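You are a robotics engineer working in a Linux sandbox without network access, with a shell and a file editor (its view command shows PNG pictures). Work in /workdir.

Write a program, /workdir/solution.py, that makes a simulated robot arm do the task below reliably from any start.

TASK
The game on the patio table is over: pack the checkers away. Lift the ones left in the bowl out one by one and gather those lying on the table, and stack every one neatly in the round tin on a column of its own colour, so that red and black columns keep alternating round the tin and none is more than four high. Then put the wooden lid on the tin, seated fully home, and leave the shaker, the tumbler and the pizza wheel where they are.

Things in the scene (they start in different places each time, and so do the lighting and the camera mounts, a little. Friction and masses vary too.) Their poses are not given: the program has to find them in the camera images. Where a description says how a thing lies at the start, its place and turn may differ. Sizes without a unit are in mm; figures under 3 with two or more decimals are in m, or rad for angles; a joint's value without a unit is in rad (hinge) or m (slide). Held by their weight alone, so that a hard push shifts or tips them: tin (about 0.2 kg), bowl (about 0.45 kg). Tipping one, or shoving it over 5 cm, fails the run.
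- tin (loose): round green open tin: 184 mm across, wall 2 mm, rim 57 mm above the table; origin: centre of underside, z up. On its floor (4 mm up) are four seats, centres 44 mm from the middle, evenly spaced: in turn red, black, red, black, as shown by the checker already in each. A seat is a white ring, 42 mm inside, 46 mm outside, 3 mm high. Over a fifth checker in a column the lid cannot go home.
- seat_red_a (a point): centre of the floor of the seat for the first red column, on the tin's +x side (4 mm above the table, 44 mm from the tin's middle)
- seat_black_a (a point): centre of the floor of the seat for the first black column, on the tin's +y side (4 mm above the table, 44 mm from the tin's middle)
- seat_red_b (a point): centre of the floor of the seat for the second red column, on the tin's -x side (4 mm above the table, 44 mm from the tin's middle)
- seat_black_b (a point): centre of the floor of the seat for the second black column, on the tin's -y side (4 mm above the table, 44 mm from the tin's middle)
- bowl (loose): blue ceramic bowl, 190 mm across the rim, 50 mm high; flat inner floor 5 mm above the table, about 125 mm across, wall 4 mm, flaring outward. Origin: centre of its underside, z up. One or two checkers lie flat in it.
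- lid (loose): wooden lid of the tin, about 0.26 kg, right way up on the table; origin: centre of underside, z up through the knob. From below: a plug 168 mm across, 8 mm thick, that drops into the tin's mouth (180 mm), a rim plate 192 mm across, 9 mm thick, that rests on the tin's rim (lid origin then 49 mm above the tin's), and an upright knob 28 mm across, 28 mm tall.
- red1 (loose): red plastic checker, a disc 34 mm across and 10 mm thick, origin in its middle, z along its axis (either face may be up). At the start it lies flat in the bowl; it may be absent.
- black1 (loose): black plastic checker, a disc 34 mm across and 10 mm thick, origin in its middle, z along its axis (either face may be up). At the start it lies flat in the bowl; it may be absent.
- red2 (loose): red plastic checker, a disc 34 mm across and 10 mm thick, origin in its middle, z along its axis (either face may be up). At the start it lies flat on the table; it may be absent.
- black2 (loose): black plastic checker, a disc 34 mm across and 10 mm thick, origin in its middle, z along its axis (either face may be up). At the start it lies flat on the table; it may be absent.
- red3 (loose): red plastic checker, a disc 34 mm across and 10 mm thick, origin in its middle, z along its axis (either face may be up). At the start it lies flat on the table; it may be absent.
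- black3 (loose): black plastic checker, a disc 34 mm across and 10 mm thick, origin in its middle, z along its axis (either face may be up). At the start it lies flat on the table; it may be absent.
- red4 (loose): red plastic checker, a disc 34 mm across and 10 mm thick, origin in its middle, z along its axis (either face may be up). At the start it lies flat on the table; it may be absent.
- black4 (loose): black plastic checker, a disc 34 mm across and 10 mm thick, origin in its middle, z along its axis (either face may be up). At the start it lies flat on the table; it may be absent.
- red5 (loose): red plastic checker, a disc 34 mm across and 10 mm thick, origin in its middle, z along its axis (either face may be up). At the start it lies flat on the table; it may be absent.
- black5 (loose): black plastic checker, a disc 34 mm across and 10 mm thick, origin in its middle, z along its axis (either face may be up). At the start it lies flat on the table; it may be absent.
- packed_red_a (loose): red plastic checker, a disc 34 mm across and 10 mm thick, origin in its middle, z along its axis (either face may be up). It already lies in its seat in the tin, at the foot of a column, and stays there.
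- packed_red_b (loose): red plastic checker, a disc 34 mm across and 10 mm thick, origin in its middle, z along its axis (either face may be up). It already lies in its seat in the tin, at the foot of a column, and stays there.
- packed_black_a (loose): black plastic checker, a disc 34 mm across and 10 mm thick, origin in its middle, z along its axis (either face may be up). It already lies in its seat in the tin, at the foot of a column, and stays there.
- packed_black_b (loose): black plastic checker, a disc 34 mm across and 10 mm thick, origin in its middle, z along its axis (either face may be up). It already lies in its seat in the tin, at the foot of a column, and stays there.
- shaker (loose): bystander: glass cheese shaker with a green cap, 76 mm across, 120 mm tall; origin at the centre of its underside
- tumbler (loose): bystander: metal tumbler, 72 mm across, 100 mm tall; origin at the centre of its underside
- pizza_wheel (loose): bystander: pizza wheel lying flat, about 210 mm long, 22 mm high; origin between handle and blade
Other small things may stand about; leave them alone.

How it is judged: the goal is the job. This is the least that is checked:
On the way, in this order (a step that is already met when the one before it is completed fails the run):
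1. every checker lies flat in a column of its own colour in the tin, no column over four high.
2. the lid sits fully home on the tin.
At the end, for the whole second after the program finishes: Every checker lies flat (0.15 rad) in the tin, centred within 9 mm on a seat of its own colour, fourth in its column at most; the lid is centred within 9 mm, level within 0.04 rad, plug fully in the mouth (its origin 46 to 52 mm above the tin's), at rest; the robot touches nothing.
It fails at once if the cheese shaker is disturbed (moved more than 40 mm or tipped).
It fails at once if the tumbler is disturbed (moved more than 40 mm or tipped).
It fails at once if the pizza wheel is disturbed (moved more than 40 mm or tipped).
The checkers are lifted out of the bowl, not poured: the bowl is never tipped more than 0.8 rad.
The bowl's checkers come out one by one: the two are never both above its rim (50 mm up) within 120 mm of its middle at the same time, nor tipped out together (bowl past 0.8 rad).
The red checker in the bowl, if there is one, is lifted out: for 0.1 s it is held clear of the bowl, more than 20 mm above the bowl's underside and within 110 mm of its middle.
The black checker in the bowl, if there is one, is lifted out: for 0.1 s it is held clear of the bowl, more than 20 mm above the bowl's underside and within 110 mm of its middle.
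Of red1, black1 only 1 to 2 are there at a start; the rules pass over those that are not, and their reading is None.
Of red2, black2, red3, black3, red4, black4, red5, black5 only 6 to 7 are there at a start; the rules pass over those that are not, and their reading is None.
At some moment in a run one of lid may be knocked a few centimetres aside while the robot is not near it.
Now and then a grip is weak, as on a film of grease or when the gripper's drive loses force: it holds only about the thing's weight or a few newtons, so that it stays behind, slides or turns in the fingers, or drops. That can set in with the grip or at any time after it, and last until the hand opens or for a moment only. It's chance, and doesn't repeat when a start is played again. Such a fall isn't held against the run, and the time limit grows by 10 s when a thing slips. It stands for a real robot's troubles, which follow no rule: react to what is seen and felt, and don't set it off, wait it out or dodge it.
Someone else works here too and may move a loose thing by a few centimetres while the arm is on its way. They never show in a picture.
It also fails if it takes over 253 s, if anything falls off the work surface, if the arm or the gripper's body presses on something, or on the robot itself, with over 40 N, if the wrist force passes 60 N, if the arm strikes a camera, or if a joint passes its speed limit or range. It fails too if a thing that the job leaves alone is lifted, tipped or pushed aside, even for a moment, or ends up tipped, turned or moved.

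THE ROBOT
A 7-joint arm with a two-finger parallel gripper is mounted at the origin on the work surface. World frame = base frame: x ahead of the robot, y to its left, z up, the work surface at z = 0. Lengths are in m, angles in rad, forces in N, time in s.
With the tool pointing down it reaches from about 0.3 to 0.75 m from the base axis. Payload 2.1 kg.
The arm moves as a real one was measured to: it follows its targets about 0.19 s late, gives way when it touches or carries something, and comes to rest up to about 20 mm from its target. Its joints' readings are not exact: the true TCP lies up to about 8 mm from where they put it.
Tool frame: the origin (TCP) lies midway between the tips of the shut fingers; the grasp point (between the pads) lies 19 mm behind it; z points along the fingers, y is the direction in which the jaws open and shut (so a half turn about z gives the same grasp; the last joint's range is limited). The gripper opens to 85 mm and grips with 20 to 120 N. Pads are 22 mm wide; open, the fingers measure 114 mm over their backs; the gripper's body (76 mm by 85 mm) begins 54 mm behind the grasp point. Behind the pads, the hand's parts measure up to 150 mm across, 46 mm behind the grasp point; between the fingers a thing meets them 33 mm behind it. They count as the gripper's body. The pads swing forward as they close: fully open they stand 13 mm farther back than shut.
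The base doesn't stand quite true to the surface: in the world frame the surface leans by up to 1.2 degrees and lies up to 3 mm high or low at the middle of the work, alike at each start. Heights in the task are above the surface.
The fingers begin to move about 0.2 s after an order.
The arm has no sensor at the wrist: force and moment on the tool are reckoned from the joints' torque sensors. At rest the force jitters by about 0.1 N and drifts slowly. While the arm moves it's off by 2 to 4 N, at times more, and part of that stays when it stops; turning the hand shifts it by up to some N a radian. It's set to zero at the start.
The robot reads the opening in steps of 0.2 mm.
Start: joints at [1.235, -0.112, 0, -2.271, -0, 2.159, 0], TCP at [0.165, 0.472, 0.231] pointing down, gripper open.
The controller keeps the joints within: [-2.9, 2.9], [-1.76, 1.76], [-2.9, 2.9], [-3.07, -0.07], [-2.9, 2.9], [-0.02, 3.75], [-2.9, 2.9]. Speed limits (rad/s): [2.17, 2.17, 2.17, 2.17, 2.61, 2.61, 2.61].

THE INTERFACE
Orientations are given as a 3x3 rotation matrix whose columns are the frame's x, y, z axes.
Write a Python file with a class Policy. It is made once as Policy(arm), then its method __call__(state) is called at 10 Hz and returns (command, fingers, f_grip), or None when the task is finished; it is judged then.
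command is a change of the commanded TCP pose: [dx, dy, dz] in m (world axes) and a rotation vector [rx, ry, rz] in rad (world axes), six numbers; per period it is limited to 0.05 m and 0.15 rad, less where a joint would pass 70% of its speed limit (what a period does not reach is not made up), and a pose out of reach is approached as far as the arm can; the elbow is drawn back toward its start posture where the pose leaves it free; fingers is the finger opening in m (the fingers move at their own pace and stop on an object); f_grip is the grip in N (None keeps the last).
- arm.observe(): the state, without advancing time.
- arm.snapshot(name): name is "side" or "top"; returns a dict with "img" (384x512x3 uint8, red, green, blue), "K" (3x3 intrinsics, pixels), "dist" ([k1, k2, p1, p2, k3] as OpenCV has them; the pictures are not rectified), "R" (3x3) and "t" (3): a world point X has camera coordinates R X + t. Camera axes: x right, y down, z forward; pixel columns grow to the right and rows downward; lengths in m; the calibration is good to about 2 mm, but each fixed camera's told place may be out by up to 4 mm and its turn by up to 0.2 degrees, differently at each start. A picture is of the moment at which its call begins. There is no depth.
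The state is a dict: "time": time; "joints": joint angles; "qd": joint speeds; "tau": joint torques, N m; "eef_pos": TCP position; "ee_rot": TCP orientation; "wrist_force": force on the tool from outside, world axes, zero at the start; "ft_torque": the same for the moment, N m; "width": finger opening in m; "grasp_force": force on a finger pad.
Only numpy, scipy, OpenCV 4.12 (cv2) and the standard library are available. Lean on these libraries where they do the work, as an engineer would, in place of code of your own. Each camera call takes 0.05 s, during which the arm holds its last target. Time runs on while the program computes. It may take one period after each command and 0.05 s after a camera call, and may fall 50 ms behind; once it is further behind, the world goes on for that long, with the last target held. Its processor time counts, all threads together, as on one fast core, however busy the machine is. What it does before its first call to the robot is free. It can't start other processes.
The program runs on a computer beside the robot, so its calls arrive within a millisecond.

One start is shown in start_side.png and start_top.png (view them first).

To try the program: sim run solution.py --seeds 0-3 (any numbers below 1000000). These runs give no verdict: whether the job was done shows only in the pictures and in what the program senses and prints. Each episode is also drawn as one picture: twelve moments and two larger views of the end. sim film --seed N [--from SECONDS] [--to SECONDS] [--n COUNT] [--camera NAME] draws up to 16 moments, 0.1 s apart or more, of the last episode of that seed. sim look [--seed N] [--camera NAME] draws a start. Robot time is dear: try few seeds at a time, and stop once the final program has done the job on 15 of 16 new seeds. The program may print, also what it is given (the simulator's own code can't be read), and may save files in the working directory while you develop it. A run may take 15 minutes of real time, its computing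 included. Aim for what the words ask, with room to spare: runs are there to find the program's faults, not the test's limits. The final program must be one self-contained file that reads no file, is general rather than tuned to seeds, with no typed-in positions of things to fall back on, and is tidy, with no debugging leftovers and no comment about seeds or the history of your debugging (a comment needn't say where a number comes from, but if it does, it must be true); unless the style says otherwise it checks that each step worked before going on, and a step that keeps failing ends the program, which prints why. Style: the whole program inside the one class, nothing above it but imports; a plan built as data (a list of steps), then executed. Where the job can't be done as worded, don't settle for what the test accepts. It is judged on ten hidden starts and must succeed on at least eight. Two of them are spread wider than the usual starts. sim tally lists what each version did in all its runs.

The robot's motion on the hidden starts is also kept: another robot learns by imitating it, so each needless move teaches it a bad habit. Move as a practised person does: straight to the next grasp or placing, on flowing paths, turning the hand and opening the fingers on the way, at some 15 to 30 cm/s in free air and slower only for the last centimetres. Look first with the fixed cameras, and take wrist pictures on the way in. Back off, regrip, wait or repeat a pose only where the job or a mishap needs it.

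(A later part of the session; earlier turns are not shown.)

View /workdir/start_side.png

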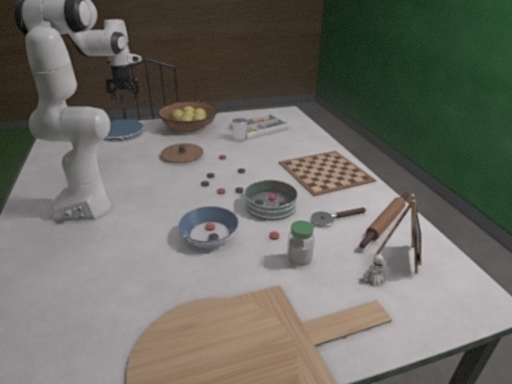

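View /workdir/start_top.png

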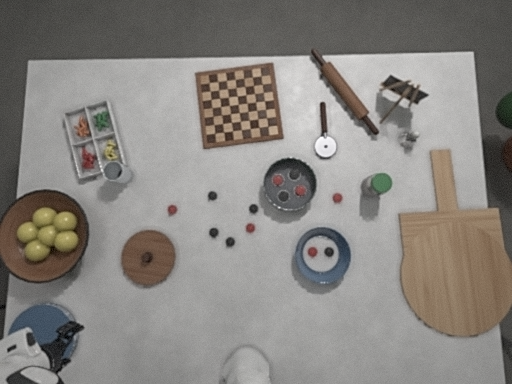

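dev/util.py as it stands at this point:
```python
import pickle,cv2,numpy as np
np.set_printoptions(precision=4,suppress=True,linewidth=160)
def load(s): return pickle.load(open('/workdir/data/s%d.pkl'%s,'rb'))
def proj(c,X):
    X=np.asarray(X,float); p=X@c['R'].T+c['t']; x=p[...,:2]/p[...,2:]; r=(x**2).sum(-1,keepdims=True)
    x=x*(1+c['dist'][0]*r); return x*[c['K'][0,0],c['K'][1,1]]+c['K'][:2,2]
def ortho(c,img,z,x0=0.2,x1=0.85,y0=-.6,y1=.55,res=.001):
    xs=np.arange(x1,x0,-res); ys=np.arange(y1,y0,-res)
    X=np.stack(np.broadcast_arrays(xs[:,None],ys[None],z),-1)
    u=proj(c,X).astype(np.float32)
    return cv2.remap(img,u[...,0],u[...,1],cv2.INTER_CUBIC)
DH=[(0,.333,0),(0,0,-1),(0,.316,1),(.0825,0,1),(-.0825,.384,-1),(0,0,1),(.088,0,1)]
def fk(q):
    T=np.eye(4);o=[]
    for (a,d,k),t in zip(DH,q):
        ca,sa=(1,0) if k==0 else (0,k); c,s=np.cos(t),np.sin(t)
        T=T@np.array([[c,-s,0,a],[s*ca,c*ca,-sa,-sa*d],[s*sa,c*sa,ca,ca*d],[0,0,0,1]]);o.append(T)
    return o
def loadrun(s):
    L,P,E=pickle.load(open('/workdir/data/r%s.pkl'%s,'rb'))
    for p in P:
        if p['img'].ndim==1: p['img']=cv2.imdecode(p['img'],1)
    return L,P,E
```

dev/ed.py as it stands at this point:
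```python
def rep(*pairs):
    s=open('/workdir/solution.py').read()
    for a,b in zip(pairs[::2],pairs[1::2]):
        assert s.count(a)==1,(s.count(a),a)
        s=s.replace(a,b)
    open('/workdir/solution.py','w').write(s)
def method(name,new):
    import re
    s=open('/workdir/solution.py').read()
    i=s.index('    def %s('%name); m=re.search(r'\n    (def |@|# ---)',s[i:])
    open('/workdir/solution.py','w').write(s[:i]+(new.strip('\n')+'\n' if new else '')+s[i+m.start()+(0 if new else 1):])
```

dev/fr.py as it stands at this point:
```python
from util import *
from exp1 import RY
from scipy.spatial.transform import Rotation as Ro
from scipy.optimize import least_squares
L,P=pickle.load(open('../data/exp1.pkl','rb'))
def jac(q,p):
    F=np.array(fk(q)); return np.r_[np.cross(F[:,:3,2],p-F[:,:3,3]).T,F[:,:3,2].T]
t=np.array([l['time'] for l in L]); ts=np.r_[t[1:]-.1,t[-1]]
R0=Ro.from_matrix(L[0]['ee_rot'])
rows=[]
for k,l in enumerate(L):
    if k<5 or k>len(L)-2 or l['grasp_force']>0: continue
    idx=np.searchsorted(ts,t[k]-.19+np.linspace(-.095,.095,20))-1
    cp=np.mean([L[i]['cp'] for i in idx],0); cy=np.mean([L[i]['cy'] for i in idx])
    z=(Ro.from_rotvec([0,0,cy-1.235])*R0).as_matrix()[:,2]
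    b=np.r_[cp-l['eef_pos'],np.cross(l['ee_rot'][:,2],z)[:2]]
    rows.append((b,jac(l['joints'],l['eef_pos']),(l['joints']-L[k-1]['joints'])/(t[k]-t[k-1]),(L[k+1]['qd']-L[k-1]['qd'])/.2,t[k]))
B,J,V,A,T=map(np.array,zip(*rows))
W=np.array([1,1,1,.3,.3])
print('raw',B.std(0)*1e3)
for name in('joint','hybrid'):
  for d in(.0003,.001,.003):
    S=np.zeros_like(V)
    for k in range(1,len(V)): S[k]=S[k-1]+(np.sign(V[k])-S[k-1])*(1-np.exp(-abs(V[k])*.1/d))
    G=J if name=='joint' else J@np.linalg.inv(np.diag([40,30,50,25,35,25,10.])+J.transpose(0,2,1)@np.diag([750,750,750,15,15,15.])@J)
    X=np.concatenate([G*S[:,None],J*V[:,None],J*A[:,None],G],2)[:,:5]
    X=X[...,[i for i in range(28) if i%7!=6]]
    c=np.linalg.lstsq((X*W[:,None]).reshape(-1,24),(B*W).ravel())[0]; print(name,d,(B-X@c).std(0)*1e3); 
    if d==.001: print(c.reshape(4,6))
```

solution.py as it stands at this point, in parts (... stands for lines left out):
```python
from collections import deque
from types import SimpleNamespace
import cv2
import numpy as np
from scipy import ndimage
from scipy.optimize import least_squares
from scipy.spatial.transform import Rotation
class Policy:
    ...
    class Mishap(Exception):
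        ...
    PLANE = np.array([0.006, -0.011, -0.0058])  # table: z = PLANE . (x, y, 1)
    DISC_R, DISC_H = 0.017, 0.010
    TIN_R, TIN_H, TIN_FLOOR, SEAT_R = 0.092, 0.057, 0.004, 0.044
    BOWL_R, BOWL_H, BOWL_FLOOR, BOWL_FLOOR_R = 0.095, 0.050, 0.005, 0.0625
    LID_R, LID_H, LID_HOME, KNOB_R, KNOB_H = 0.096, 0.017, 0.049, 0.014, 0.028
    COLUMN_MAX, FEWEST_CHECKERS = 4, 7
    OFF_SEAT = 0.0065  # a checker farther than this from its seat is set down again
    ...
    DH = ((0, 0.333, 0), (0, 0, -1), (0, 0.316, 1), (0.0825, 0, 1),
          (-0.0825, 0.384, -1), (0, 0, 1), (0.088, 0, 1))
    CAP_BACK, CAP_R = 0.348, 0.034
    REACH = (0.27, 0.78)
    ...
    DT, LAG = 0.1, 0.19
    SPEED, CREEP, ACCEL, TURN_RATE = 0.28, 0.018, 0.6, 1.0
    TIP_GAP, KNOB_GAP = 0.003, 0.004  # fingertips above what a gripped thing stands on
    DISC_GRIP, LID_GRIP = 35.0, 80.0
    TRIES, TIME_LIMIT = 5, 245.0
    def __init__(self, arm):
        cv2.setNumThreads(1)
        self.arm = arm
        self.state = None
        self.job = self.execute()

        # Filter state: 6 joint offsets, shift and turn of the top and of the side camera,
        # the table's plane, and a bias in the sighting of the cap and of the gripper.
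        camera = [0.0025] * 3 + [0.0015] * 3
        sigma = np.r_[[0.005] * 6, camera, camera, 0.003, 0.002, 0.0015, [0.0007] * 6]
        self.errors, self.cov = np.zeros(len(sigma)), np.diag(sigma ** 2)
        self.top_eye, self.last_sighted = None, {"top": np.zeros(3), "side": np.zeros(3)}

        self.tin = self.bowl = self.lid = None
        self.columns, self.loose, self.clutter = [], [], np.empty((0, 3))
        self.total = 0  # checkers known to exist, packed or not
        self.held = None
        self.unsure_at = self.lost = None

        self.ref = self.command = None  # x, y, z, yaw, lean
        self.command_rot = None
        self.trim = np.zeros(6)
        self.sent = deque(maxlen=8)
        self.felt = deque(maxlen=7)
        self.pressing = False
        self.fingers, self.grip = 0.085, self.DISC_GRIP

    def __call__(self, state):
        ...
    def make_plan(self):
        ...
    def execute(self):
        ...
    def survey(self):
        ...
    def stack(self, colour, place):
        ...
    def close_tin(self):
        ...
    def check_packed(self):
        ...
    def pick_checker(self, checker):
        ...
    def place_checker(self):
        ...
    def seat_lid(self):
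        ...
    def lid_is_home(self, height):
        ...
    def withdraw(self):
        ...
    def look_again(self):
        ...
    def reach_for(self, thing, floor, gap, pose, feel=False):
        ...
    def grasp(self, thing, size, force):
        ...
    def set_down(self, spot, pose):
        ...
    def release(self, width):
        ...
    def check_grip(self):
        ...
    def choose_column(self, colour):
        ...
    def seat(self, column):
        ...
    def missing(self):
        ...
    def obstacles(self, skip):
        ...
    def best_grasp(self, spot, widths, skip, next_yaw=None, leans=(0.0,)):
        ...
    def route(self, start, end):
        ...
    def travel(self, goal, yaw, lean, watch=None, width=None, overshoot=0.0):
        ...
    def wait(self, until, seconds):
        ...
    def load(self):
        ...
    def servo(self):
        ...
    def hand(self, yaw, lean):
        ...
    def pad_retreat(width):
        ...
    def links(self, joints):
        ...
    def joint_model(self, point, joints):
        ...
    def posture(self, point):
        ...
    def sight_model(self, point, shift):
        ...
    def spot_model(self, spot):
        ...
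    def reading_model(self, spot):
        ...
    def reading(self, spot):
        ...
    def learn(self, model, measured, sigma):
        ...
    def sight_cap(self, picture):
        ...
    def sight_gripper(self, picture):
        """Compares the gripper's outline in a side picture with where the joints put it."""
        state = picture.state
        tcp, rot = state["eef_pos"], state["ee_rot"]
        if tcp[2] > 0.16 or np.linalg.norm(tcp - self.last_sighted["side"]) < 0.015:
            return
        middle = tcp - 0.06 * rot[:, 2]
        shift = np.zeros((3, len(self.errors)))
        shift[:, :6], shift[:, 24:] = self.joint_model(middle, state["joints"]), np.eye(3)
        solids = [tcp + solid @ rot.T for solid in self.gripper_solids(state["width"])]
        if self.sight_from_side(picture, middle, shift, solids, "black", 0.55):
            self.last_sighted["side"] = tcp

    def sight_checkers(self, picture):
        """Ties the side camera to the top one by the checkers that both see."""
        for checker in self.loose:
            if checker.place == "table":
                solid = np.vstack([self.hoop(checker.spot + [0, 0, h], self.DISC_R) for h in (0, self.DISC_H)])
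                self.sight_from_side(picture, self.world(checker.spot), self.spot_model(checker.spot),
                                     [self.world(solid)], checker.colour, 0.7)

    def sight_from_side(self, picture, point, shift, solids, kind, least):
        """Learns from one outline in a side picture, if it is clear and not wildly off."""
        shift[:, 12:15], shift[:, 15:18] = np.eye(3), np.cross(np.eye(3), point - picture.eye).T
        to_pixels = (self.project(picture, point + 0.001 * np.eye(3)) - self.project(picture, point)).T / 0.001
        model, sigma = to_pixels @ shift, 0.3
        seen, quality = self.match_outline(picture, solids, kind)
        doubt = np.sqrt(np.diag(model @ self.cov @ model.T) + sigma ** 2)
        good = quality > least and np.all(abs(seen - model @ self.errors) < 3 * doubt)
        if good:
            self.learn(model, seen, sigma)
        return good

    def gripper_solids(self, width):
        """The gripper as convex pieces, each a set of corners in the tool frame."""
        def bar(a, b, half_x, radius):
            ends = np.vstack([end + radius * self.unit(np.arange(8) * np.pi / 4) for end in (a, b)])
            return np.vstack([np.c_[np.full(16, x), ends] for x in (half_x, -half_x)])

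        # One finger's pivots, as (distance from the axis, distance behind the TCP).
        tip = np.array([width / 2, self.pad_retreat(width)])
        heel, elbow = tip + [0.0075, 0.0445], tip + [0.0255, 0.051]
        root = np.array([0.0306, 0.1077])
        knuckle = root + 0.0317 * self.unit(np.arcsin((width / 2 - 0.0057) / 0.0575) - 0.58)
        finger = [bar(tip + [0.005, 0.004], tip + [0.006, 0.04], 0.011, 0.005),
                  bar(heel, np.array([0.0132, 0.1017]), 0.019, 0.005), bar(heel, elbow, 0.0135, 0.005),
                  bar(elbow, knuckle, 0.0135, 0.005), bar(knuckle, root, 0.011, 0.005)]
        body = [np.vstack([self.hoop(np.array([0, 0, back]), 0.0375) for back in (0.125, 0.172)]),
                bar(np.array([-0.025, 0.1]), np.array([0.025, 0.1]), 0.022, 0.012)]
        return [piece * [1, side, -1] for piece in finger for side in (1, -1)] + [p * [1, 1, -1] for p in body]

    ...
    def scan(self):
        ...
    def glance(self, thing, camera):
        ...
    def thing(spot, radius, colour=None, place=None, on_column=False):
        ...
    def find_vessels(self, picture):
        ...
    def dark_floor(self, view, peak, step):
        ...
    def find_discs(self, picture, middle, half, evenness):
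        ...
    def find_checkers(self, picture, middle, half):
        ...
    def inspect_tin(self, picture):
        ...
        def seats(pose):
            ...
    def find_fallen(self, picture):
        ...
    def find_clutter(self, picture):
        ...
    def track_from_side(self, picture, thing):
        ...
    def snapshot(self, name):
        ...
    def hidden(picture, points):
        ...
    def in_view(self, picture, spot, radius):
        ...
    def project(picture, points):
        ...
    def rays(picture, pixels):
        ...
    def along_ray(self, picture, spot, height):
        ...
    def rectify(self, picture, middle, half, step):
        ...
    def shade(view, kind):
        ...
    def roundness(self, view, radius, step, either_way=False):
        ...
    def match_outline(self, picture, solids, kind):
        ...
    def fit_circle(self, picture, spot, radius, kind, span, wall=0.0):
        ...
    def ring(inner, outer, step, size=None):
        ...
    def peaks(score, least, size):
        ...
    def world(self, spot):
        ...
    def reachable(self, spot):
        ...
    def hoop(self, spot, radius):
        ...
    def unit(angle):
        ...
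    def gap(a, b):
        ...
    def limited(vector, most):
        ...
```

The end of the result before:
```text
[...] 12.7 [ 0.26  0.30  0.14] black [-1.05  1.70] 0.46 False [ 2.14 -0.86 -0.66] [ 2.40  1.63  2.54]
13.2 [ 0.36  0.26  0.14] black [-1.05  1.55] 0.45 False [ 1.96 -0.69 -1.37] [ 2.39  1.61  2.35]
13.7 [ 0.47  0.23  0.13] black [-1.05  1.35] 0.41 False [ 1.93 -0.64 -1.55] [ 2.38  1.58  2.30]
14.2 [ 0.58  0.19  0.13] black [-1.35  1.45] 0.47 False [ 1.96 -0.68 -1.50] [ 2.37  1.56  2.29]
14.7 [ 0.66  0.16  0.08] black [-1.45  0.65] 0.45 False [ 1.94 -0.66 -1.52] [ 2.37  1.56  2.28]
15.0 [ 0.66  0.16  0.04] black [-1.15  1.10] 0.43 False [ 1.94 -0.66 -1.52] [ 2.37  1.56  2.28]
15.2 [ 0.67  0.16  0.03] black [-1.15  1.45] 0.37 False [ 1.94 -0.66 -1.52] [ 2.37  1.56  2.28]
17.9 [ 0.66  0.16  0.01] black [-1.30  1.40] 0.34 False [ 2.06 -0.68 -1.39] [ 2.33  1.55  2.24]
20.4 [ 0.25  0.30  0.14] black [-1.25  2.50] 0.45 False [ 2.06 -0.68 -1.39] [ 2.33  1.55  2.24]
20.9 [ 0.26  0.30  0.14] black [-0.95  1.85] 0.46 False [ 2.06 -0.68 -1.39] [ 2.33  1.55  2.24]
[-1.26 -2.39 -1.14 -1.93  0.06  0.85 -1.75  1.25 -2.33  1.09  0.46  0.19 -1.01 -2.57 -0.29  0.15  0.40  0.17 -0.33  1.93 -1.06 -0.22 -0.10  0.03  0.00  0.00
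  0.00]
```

```bash
cd /workdir/dev; cat > ov.py <<'E'
import sys,time; sys.path.insert(0,'/workdir')
from util import *
from solution import Policy
from types import SimpleNamespace as N
p=Policy(None)
def pics():
    L,P=pickle.load(open('../data/exp1.pkl','rb'))
    A=[N(state=st,**{k:np.asarray(v) for k,v in s.items()}) for st,t,s in P[1:]]
    for r,ts in(('a',(6.8,11.8,12.8)),('b',(6.4,9.8,12.7,13.7))):
        P=[d for d in loadrun(r)[1] if d['name']=='side']
        A+=[N(**min(P,key=lambda d:abs(d['state']['time']-t))) for t in ts]
    return A
if __name__=='__main__':
  o=[]
  for pic in pics():
    st=pic.state; S=[st['eef_pos']+s@st['ee_rot'].T for s in p.gripper_solids(st['width'])]
    sh,q=p.match_outline(pic,S,'black'); c=p.project(pic,st['eef_pos']+[0,0,.085])[0]; Z=6
    a=cv2.resize(cv2.getRectSubPix(pic.img,(61,65),tuple(c)),None,fx=Z,fy=Z,interpolation=cv2.INTER_CUBIC); a=((a/255.)**.75*255).astype('uint8')
    m=np.zeros(a.shape[:2],'uint8')
    for s in S: cv2.fillConvexPoly(m,cv2.convexHull(np.int32((p.project(pic,s)+sh-c+[30.5,32.5])*Z)),1)
    cv2.drawContours(a,cv2.findContours(m,cv2.RETR_LIST,1)[0],-1,(255,0,0),1); cv2.putText(a,'%.2f %.2f q%.2f'%(*sh,q),(3,16),0,.6,(255,255,0),2); o.append(a)
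  cv2.imwrite('v.png',np.vstack([np.hstack(o[i:i+5]) for i in range(0,15,5)])[...,::-1])
E
python3 ov.py
```

View /workdir/dev/v.png

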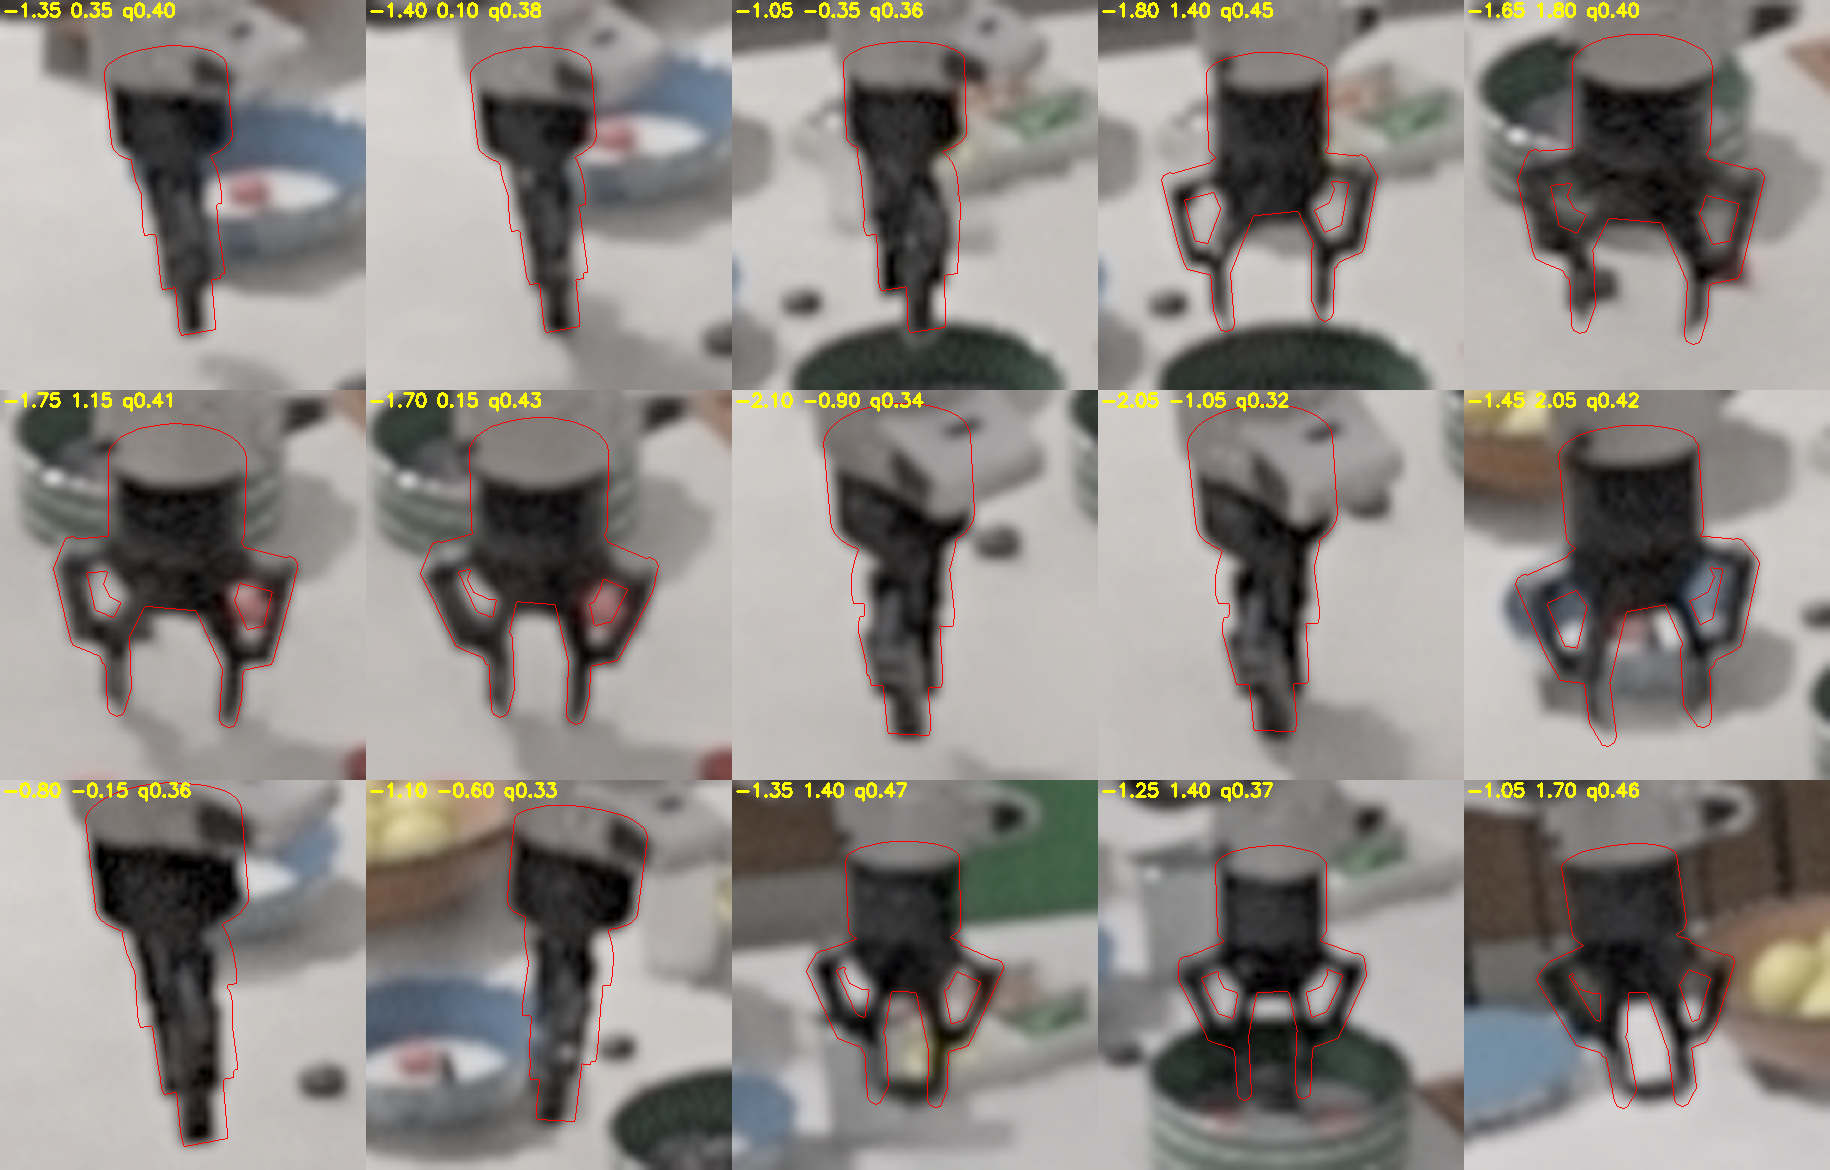

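```bash
cd /workdir/dev; python3 - <<'E'
from ed import *
method('match_outline','''
    def match_outline(self, picture, solids, kind, top=None):
        """The shift in pixels that lays the solids' outline, below `top`, on the picture's edges.

        Also returns the length of outline found, in pixels, and its share of the whole.
        """
        zoom, search = 4, 5
        corners = [self.project(picture, solid) for solid in solids]
        x, y, w, h = cv2.boundingRect(np.float32(np.vstack(corners)))
        origin, size = np.array([x, y]) - 2, np.array([w, h]) + 5
        shape = np.zeros(size[::-1] * zoom, np.float32)
        for points in corners:
            cv2.fillConvexPoly(shape, cv2.convexHull(np.int32((points - origin) * zoom * 16)), 1.0, shift=4)
        view = cv2.warpAffine(np.float32(picture.img), zoom * np.c_[np.eye(2), search - origin],
                              tuple((size + 2 * search) * zoom), flags=cv2.INTER_CUBIC)
        shade = view @ np.float32((1, -1, 0) if kind == "red" else (-0.3, -0.5, -0.2))
        wanted, edges = (np.dstack(np.gradient(cv2.GaussianBlur(image, (0, 0), 1.5))[::-1])
                         for image in (shape, shade))
        edges /= np.linalg.norm(edges, axis=2, keepdims=True) + 4
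        if top is not None:
            wanted[:int((self.project(picture, top)[0, 1] - origin[1]) * zoom)] = 0
        score = cv2.matchTemplate(edges, wanted, cv2.TM_CCORR) / np.linalg.norm(wanted, axis=2).sum()
        _, quality, _, best = cv2.minMaxLoc(cv2.resize(score, None, fx=5, fy=5, interpolation=cv2.INTER_CUBIC))
        return (np.array(best) - 2) / (5 * zoom) - search, quality
''')
rep('''on the picture's edges.

        Also returns the length of outline found, in pixels, and its share of the whole.''','''on the picture's edges.

        Also returns how well they agree, from 0 to 1.''')
E
cat > opt.py <<'E'
from ov import *
np.set_printoptions(precision=2)
A=pics()
for r in 'ab': A+=[N(**d) for d in loadrun(r)[1][:70] if d['name']=='side' and d['state']['eef_pos'][2]<.16][::3]
def solids(self,width,v):
    v=v*1e-3
    def bar(a,b,hx,r):
        ends=np.vstack([e+r*self.unit(np.arange(8)*np.pi/4) for e in(a,b)]); return np.vstack([np.c_[np.full(16,x),ends] for x in(hx,-hx)])
    tip=np.array([width/2,self.pad_retreat(width)]); heel,elbow=tip+[.0075,.0445],tip+[.0255,.051]; root=np.array([.0306,.1077])
    kn=root+.0317*self.unit(np.arcsin((width/2-.0057)/.0575)-.58)
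    f=[bar(tip+[v[0],v[1]],tip+[v[2],.04],v[3],v[4]),bar(heel,np.array([.0132,.1017]),v[5],v[6]),bar(heel,elbow,v[7],v[8]),bar(elbow,kn,v[9],v[10]),bar(kn,root,v[11],v[12])]
    b=[np.vstack([self.hoop(np.array([0,0,k]),v[13]) for k in(v[14],.172)]),bar(np.array([-v[15],v[16]]),np.array([v[15],v[16]]),v[17],v[18])]
    return [x*[1,s,-1] for x in f for s in(1,-1)]+[x*[1,1,-1] for x in b]
def ev(v):
    R=[]
    for pic in A:
        st=pic.state; sh,q=p.match_outline(pic,[st['eef_pos']+s@st['ee_rot'].T for s in solids(p,st['width'],v)],'black',st['eef_pos']+[0,0,.135]); R.append([*sh,q])
    return np.array(R)
v=np.array([4,4,5,10,4,18,5,12.5,5,12.5,4,10,5,36.5,125,25,100,18,12.])
best=ev(v)[:,2].mean()
for st in(2,1,1,.5):
    for i in range(len(v)):
        for d in(st,-st):
            ok=False
            while True:
                w=v.copy();w[i]+=d; s=ev(w)[:,2].mean()
                if s>best+2e-4: best,v,ok=s,w,True
                else: break
            if ok: break
    print(best,v)
print(np.c_[ev(v),[a.state['eef_pos'] for a in A],[abs(a.state['ee_rot'][0,1]) for a in A]])
E
OPENBLAS_NUM_THREADS=1 python3 opt.py
```

```text
0.5866303862752141 [  4.    6.    9.    6.    4.   12.    5.    8.5   5.   10.5   4.    6.    5.   34.5 123.   21.   98.   16.   14. ]
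0.5920061179109521 [  4.    7.    9.    6.    5.   11.    4.    8.5   5.   10.5   4.    6.    4.   33.5 123.   19.   98.   16.   15. ]
0.5938661863674989 [  4.    8.    9.    6.    5.   11.    4.    8.5   5.   10.5   4.    7.    4.   33.5 123.   18.   98.   16.   16. ]
0.5959743905711818 [  4.5   8.    9.    6.    5.   11.    4.    8.5   5.   10.5   4.    7.    4.   33.5 123.5  17.5  98.5  15.5  16.5]
[[-1.85  1.1   0.66  0.36  0.1   0.03  0.02]
 [-1.85  0.85  0.7   0.35  0.1  -0.01  0.01]
 [-1.7   0.9   0.67  0.6   0.06  0.1   0.01]
 [-1.7   1.85  0.66  0.6   0.06  0.1   0.99]
 [-1.65  1.65  0.55  0.54 -0.19  0.03  0.89]
 [-1.7   1.9   0.61  0.54 -0.18 -0.    0.89]
 [-1.65  1.65  0.61  0.55 -0.19  0.    0.89]
 [-1.85  0.75  0.73  0.36 -0.19  0.03  0.36]
 [-1.9   0.9   0.71  0.36 -0.19 -0.    0.37]
 [-1.45  2.1   0.55  0.39 -0.06  0.14  1.  ]
 [-1.65  0.85  0.73  0.34 -0.21  0.13  0.02]
 [-1.7   0.65  0.64  0.46 -0.03  0.13  0.16]
 [-1.2   1.3   0.6   0.64  0.18  0.13  0.88]
 [-1.2   1.55  0.48  0.66  0.16  0.01  0.96]
 [-1.05  1.65  0.56  0.26  0.3   0.14  0.95]
 [-1.05  1.35  0.47  0.47  0.23  0.13  0.95]
 [-1.1   2.45  0.42  0.44  0.26  0.08  1.  ]
 [-1.15  2.05  0.45  0.44  0.27  0.    1.  ]
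 [-1.6   2.35  0.55  0.4  -0.05  0.13  1.  ]
 [-1.9   0.9   0.61  0.53  0.05  0.1   0.32]
 [-1.65  0.85  0.73  0.34 -0.21  0.13  0.02]
 [-1.6   0.35  0.72  0.52  0.06  0.12  0.26]
 [-1.55  0.9   0.72  0.34 -0.19  0.13  0.3 ]
 [-1.9   0.6   0.7   0.53  0.06  0.1   0.12]
 [-1.65  0.4   0.7   0.34 -0.2   0.13  0.12]
 [-1.6   0.4   0.72  0.53  0.06  0.12  0.29]
 [-0.9   1.55  0.48  0.53  0.39  0.1   0.56]
 [-0.8   1.35  0.43  0.53  0.4  -0.    0.53]
 [-1.35  1.35  0.54  0.59  0.28  0.13  0.74]
 [-1.15  1.35  0.5   0.65  0.16  0.03  0.96]
 [-1.05  1.65  0.56  0.26  0.3   0.14  0.95]
 [-1.35  1.6   0.59  0.58  0.19  0.13  0.95]
 [-1.15  1.65  0.49  0.67  0.16  0.03  0.96]
 [-0.95  1.85  0.56  0.26  0.3   0.14  0.95]
 [-1.35  1.6   0.58  0.58  0.19  0.13  0.95]
 [-1.15  1.6   0.49  0.67  0.16  0.03  0.96]
 [-0.9   1.7   0.56  0.26  0.3   0.14  0.95]]
```

```bash
cd /workdir/dev; python3 - <<'E'
from ed import *
rep('cv2.warpAffine(np.float32(picture.img), zoom','cv2.warpAffine(light, zoom','''        view = cv2.warpAffine(''','''        light = cv2.LUT(picture.img, np.float32(255 * np.linspace(0, 1, 256) ** 2.2))  # blur is even in linear light
        view = cv2.warpAffine(''')
s=open('opt.py').read()
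s=s.replace("v=np.array([4,4,5,10,4,18,5,12.5,5,12.5,4,10,5,36.5,125,25,100,18,12.])","v=np.array([4,4,7,11,4,17,5,12.5,5,12.5,5,10,5,36.5,124,20,99,18,17.]);print(ev(v).T)").replace("in(2,1,1,.5)","in(2,1,1)").replace("print(np.c_[ev(v)","print(ev(v).T)#")
open('opt.py','w').write(s)
E
OPENBLAS_NUM_THREADS=1 python3 opt.py
```

```text
[[-1.85 -1.7  -1.65 -1.85 -1.75 -1.65 -1.65 -1.95 -1.9  -1.65 -1.55 -1.65 -1.15 -1.35 -1.1  -0.85 -0.95 -1.3  -1.45 -1.4  -1.55 -1.4  -1.8  -1.85 -1.7  -1.55
  -0.9  -0.85 -1.4  -1.35 -1.1  -1.35 -1.25 -1.1  -1.35 -1.3  -1.  ]
 [ 0.9   0.4   0.6   1.9   1.8   1.65  1.2   0.35  0.6   1.85  0.35  0.2   1.15  1.35  1.65  1.2   2.65  2.15  2.7   0.65  0.35  0.15  0.65  0.4   0.15  0.15
   1.1   0.9   1.3   1.15  1.65  1.35  1.6   1.7   1.35  1.6   1.8 ]
 [ 0.53  0.57  0.52  0.59  0.41  0.47  0.47  0.65  0.6   0.41  0.59  0.48  0.45  0.36  0.41  0.31  0.24  0.27  0.38  0.49  0.59  0.64  0.59  0.56  0.58  0.61
   0.33  0.23  0.43  0.38  0.41  0.43  0.38  0.42  0.43  0.38  0.42]]
0.4868930207716452 [  4.    4.    7.    9.    4.   13.    5.    8.5   5.   10.5   5.    8.    5.   34.5 124.   16.   99.   16.   19. ]
0.4909108901346052 [  4.    6.    8.    9.    5.   13.    5.    8.5   5.   10.5   5.    8.    5.   35.5 125.   15.   99.   16.   19. ]
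0.4917048513889313 [  4.    7.    8.    9.    5.   13.    5.    8.5   5.   10.5   5.    8.    5.   35.5 126.   15.   99.   16.   19. ]
[[-1.8  -1.65 -1.65 -1.85 -1.75 -1.7  -1.65 -1.9  -1.95 -1.6  -1.45 -1.65 -1.15 -1.3  -1.1  -1.05 -1.   -1.15 -1.6  -1.8  -1.45 -1.6  -1.6  -1.9  -1.6  -1.6
  -0.95 -0.8  -1.4  -1.35 -1.1  -1.35 -1.3  -1.1  -1.35 -1.3  -1.05]
 [ 1.55  1.05  1.1   1.85  1.85  1.85  1.65  0.9   1.1   1.95  1.1   1.05  1.3   1.35  1.85  1.4   2.6   2.1   2.4   1.1   1.1   0.85  1.3   0.85  1.1   0.85
   1.4   1.3   1.55  1.2   1.85  1.6   1.6   1.9   1.6   1.6   1.9 ]
 [ 0.57  0.62  0.59  0.6   0.42  0.51  0.51  0.7   0.65  0.43  0.68  0.56  0.47  0.38  0.42  0.31  0.26  0.3   0.41  0.52  0.68  0.68  0.63  0.62  0.63  0.66
   0.34  0.25  0.42  0.4   0.42  0.45  0.4   0.42  0.46  0.39  0.43]]
```

```bash
cd /workdir/dev; python3 - <<'E'
from ed import *
rep('cv2.warpAffine(light, zoom','cv2.warpAffine(np.float32(picture.img), zoom','''        light = cv2.LUT(picture.img, np.float32(255 * np.linspace(0, 1, 256) ** 2.2))  # blur is even in linear light
''','','''[bar(tip + [0.005, 0.004], tip + [0.006, 0.04], 0.011, 0.005),
                  bar(heel, np.array([0.0132, 0.1017]), 0.019, 0.005), bar(heel, elbow, 0.0135, 0.005),
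                  bar(elbow, knuckle, 0.0135, 0.005), bar(knuckle, root, 0.011, 0.005)]''','''[bar(tip + [0.0045, 0.009], tip + [0.009, 0.04], 0.007, 0.005),
                  bar(heel, np.array([0.0132, 0.1017]), 0.012, 0.004), bar(heel, elbow, 0.0085, 0.005),
                  bar(elbow, knuckle, 0.0105, 0.004), bar(knuckle, root, 0.007, 0.004)]''',
'0.0375) for back in (0.125','0.034) for back in (0.124','bar(np.array([-0.025, 0.1]), np.array([0.025, 0.1]), 0.022, 0.012)','bar(np.array([-0.0175, 0.0985]), np.array([0.0175, 0.0985]), 0.016, 0.0165)',
'"""The gripper as convex pieces, each','"""The gripper as it looks in pictures: convex pieces, each',
'solids, "black", 0.55)','solids, "black", 0.42, tcp - 0.135 * rot[:, 2])','checker.colour, 0.7)','checker.colour, 0.42)','kind, least):','kind, least, top=None):',
'self.match_outline(picture, solids, kind)\n','self.match_outline(picture, solids, kind, top)\n','to_pixels @ shift, 0.3','to_pixels @ shift, np.array([0.25, 0.7])',
'sigma = np.r_[[0.005] * 6, camera, camera, 0.003, 0.002, 0.0015, [0.0007] * 6]','sigma = np.r_[[0.005] * 4, 0.008, 0.008, camera, camera, 0.003, 0.002, 0.0015,\n                      0.001, 0.001, 0.0015, 0.0004, 0.0004, 0.002]')
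E
cat > sur.py <<'E'
from util import *
from scipy.spatial.transform import Rotation as Ro
MS=[4.97,.65,3.23,3.59,1.23,1.67,1.7]
CS=np.array([[.004,.002,-.05],[-.003,-.029,.003],[.028,.039,-.067],[-.053,.104,.027],[-.012,.041,-.038],[.06,-.014,-.011],[.005,0,.12]])
IS=[.02,.02,.03,.025,.02,.004,.006]
Q0=np.array([1.235,-.112,0,-2.271,0,2.159,0])
def kin(q):
    F=np.array(fk(q)); p=F[6,:3,3]+.2804*F[6,:3,2]
    return p,F[6,:3,:3],np.r_[np.cross(F[:,:3,2],p-F[:,:3,3]).T,F[:,:3,2].T],F
def mass(F):
    M=np.zeros((7,7))
    for i in range(7):
        c=F[i,:3,:3]@CS[i]+F[i,:3,3]; Jv=np.cross(F[:,:3,2],c-F[:,:3,3]); Jw=F[:,:3,2].copy(); Jv[i+1:]=0;Jw[i+1:]=0
        M+=MS[i]*Jv@Jv.T+IS[i]*Jw@Jw.T
    return M
def ik(q,p,R,null=0):
    q=q.copy()
    for i in range(4):
        a,b,J,_=kin(q); Ji=np.linalg.pinv(J); q+=Ji@np.r_[p-a,Ro.from_matrix(R@b.T).as_rotvec()]
        if i==0: q+=null*(np.eye(7)-Ji@J)@(Q0-q)
    return q
X0=np.log(np.r_[40,30,50,25,35,25,10, 4,6,5,5,3,2,1, 750,15,37,2, .5,1.1,.8,.6,.8,.45,.3, .15,.15, .08])
def step(X,q,v,qc,J,M,h,n):
    T=np.exp(X); d=lambda a:a[:,:,None]*np.eye(7); A=J[:3].T@J[:3];B=J[3:].T@J[3:]; s=lambda i:T[:,i,None,None]
    K=d(T[:,:7])+s(14)*A+s(15)*B; D=d(T[:,7:14])+s(16)*A+s(17)*B; MM=M+d(T[:,[25]*4+[26]*3]); f=T[:,18:25]
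    for i in range(n):
        rhs=(MM@v[...,None])+h*K@(qc(i)-q)[...,None]; w=v
        for _ in range(3): w=np.linalg.solve(MM+h*D+h*d(f/np.sqrt(w*w+.0015**2)),rhs)[...,0]
        v=w;q=q+h*v
    return q,v
def interp(ts,Q,t):
    return np.stack([np.interp(t,ts,Q[:,j]) for j in range(7)],-1)
if __name__=='__main__':
    import sys; sys.path.insert(0,'..'); from solution import Policy
    from scipy.optimize import least_squares
    pol=Policy(None); SEG=[]
    for r in('e','a','b'):
        L=pickle.load(open('../data/exp1.pkl','rb'))[0] if r=='e' else loadrun(r)[0]
        t=np.array([l['time'] for l in L]); ts=t[1:]-.1; QC=[]; R0=Ro.from_matrix(L[0]['ee_rot']); cr=R0
        for k,l in enumerate(L[:-1]):
            if r=='e': cp=l['cp']; cr=Ro.from_rotvec([0,0,np.clip(l['cy']-(L[k-1]['cy'] if k else 1.235),-.15,.15)])*cr
            else:
                cp=l['cmd']; w=Ro.from_rotvec(l['trim'][3:])*pol.hand(*l['ref'][3:]); cr=Ro.from_rotvec(pol.limited((w*cr.inv()).as_rotvec(),.12))*cr
            QC.append(ik(L[min(k+3,len(L)-1)]['joints'],cp,cr.as_matrix()))
        QC=np.array(QC); n=min(len(L)-2,{'e':345,'a':130,'b':150}[r])
        KK=[kin((L[k]['joints']+L[k+1]['joints'])/2) for k in range(n)]
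        SEG.append((L,t,ts,QC,[(x[2],mass(x[3])) for x in KK],n))
    def run(X):
        out=[]
        for L,t,ts,QC,JM,n in SEG:
            q=np.tile(L[0]['joints'],(len(X),1));v=q*0
            for k in range(n):
                m=round((t[k+1]-t[k])/.0125);h=(t[k+1]-t[k])/m
                q,v=step(X,q,v,lambda i:interp(ts+.1,QC,t[k]+(i+.5)*h-np.exp(X[:,27])),*JM[k],h,m)
                l=L[k+1]
                if 0<l['grasp_force']<25 or l['width']<.02: q=q*0+l['joints'];v=v*0
                out.append((q-l['joints'])@JM[k][0].T*[1,1,1,.3,.3,.05]*1e3)
        return np.c_[np.hstack(out),(X-X0)*4]
    def jac(x): R=run(x+np.r_[np.zeros((1,28)),np.eye(28)*.01]); return (R[1:]-R[0]).T/.01
    print(run(X0[None])[0,:-28].reshape(-1,6).std(0))
    f=least_squares(lambda x:run(x[None])[0],X0,jac,loss='soft_l1',max_nfev=25)
    print(np.exp(f.x),f.fun[:-28].reshape(-1,6).std(0)); np.save('sur.npy',f.x)
E
time OPENBLAS_NUM_THREADS=1 python3 sur.py
```

```text
[6.3613 4.544  4.1253 2.4241 3.4996 0.2708]
[231.1254  62.7957 163.6005  14.5857  59.8765  67.9756  13.2318  25.6347  13.2111  20.1588   5.0486   5.2194   7.7063   1.9958 250.5093   9.7282  17.5795
   1.2625   2.3757   0.8356   0.9409   0.4882   1.7166   1.7673   0.3067   0.164    0.1909   0.0698] [1.6985 2.1651 1.6393 1.9039 1.2534 0.2835]

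real	0m20.043s
user	0m19.955s
sys	0m0.076s
```

```bash
cd /workdir/dev; cat > tune.py <<'E'
import sys; sys.path.insert(0,'..')
from sur import *
from solution import Policy
class Arm:
    def __init__(s,d): s.d=d
    def observe(s): return s.d['st']
    def snapshot(s,n): return s.d[n][0]
TR=[]
for seed in(0,8,5):
    d=load(seed);p=Policy(Arm(d));p(d['st']);p(d['st']);p.state=dict(d['st']);rec=[]
    def gl(*a): rec[-1][1]=.15
    p.glance=gl
    for i,c in enumerate(p.loose[::2]):
        col=p.columns[i%4]
        for sp,sk in((c.spot,c),(p.seat(col),col)):
            g=p.best_grasp(sp,(.05,),sk); e=p.world(sp)
            for _ in p.travel(lambda:e,g.yaw,0,watch=c):
                p.state['eef_pos']=p.ref[:3]; dd=np.linalg.norm(p.ref[:3]-e); rec.append([p.ref.copy(),.1,(dd<.006)*1.+(dd<.02)*.15,0])
            for k in range(6): rec.append([p.ref.copy(),.2 if k==2 else .1,1.,k>1])
    q=Q0;S=[]
    for r,dt,w,wz in rec:
        q=ik(q,r[:3],p.hand(r[3],0).as_matrix(),.05);_,_,J,F=kin(q);S.append((q,J,np.linalg.pinv(J),mass(F),dt,w,wz))
    TR.append(S)
XS=np.load('sur.npy')
def sim(Pm,X,show=False):
    n=len(Pm);cost=0;W=0;E=[]
    for S in TR:
        q=np.tile(S[0][0],(n,1));v=q*0;s=q*0;I=np.zeros((n,6));t=0;ts=[-1,-.5];QC=[q,q];QR=[q[0]]*2;last=I
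        for k,(qr,J,Ji,M,dt,w,wz) in enumerate(S):
            _,Jn,Jin,Mn,*_=S[max(k-2,0)]
            idx=np.searchsorted(ts,t-.19+np.linspace(-.095,.095,20))-1
            e=(np.array(QR)[idx].mean(0)-q)@Jn.T
            dq=Jin@(J@(qr-QR[-1]))
            pace=np.linalg.norm((J@(qr-QR[max(-3,-len(QR))]))[:3])/.3
            g=1/(1+(pace/(.1*np.exp(Pm[:,[0]])))**2)
            s=np.clip(s+dq/(.003*np.exp(Pm[:,[1]]))+g*(e@Jin.T)*100*Pm[:,[2]],-1,1)
            I=I+g*e*Pm[:,[3,3,4,5,5,5]]*.5
            I=I*(1-np.clip(Pm[:,[23]]*pace,0,1))
            tr=I+g*e*Pm[:,[6,6,7,8,8,8]]+(s*np.c_[Pm[:,9:15],np.full(n,2)]*.01+dq*np.c_[Pm[:,15:21],np.zeros(n)])@Jn.T
            err=(q-qr)@J.T*1e3
            cost=cost+w*((err[:,:2]**2).sum(1)+.01*(err[:,3:5]**2).sum(1))+wz*err[:,2]**2+.003*(((tr-last)*[1,1,1,.3,.3,.1]*1e3)**2).sum(1);W+=w;last=tr
            if w>=1:E.append(np.r_[err[0],wz])
            ts.append(t+dt-.1);QC.append(qr+tr@Ji.T);QR.append(qr)
            m=round(dt/.025)
            def qc(i):
                u=np.interp(t+(i+.5)*.025-.07-.1,ts,np.arange(len(ts)));u=np.interp(t+(i+.5)*.025-.07,np.array(ts)+.1,np.arange(len(ts)));a=min(int(u),len(ts)-2);return QC[a]+(u-a)*(QC[a+1]-QC[a])
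            q,v=step(X,q,v,qc,Jn,Mn,.025,m);t+=dt
    if show:
        E=np.array(E);print('rms',np.sqrt((E**2).mean(0))[:5],'max',abs(E).max(0)[:2],'z',E[E[:,6]>0,2].mean(),E[E[:,6]>0,2].std())
    return cost/W
np.set_printoptions(precision=2)
b=np.zeros(24);b[3:6]=1.2,1,.6;print(sim(b[None],XS[None],1))
rng=np.random.default_rng(0)
for name,free in(('PI',[0,3,4,5,6,7,8,23]),('all',list(range(21))+[23])):
    mu=b.copy();sg=np.zeros(24);sg[free]=.35
    if name=='all': mu[9:15]=.6,.6,.4,.8,2,2;mu[2]=.3;mu[3:6]*=.6
    for it in range(36):
        Pm=mu+sg*rng.normal(size=(100,24));X=np.tile(XS+rng.normal(size=28)*.08,(100,1));c=sim(Pm,X);el=Pm[np.argsort(c)[:20]]
        sg=.7*sg+.3*np.sqrt(((el-mu)**2).mean(0));mu=el.mean(0)
    print(name,mu,sim(mu[None],XS[None],1))
E
time OPENBLAS_NUM_THREADS=1 python3 tune.py
```

```text
rms [ 6.5   2.8   7.08  8.32 10.95] max [16.23  7.86] z -2.803748999254625 1.6476092373702809
[57.94]
rms [1.92 1.7  7.32 4.71 6.09] max [6.1  5.74] z 0.1509908221007828 0.8099793077029754
PI [-0.1   0.    0.    0.18  0.15  0.09  1.08 -0.39  1.1   0.    0.    0.    0.    0.    0.    0.    0.    0.    0.    0.    0.    0.    0.   -0.63] [8.61]
rms [1.15 0.85 6.34 3.6  3.55] max [4.14 3.9 ] z -0.0038677185034816652 0.7627713601661738
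all [-1.02  0.47  0.19  0.1   0.4   0.19  0.75  0.03  0.96  0.26  0.13  0.04 -0.    2.2   2.01  0.11  0.16  0.15  0.32 -0.31  0.61  0.    0.   -0.61] [3.71]
numpy/_core/fromnumeric.py:3860: RuntimeWarning: Mean of empty slice.
  return _methods._mean(a, axis=axis, dtype=dtype,
numpy/_core/_methods.py:136: RuntimeWarning: invalid value encountered in divide
  ret = um.true_divide(

real	1m25.715s
user	1m25.544s
sys	0m0.080s
```

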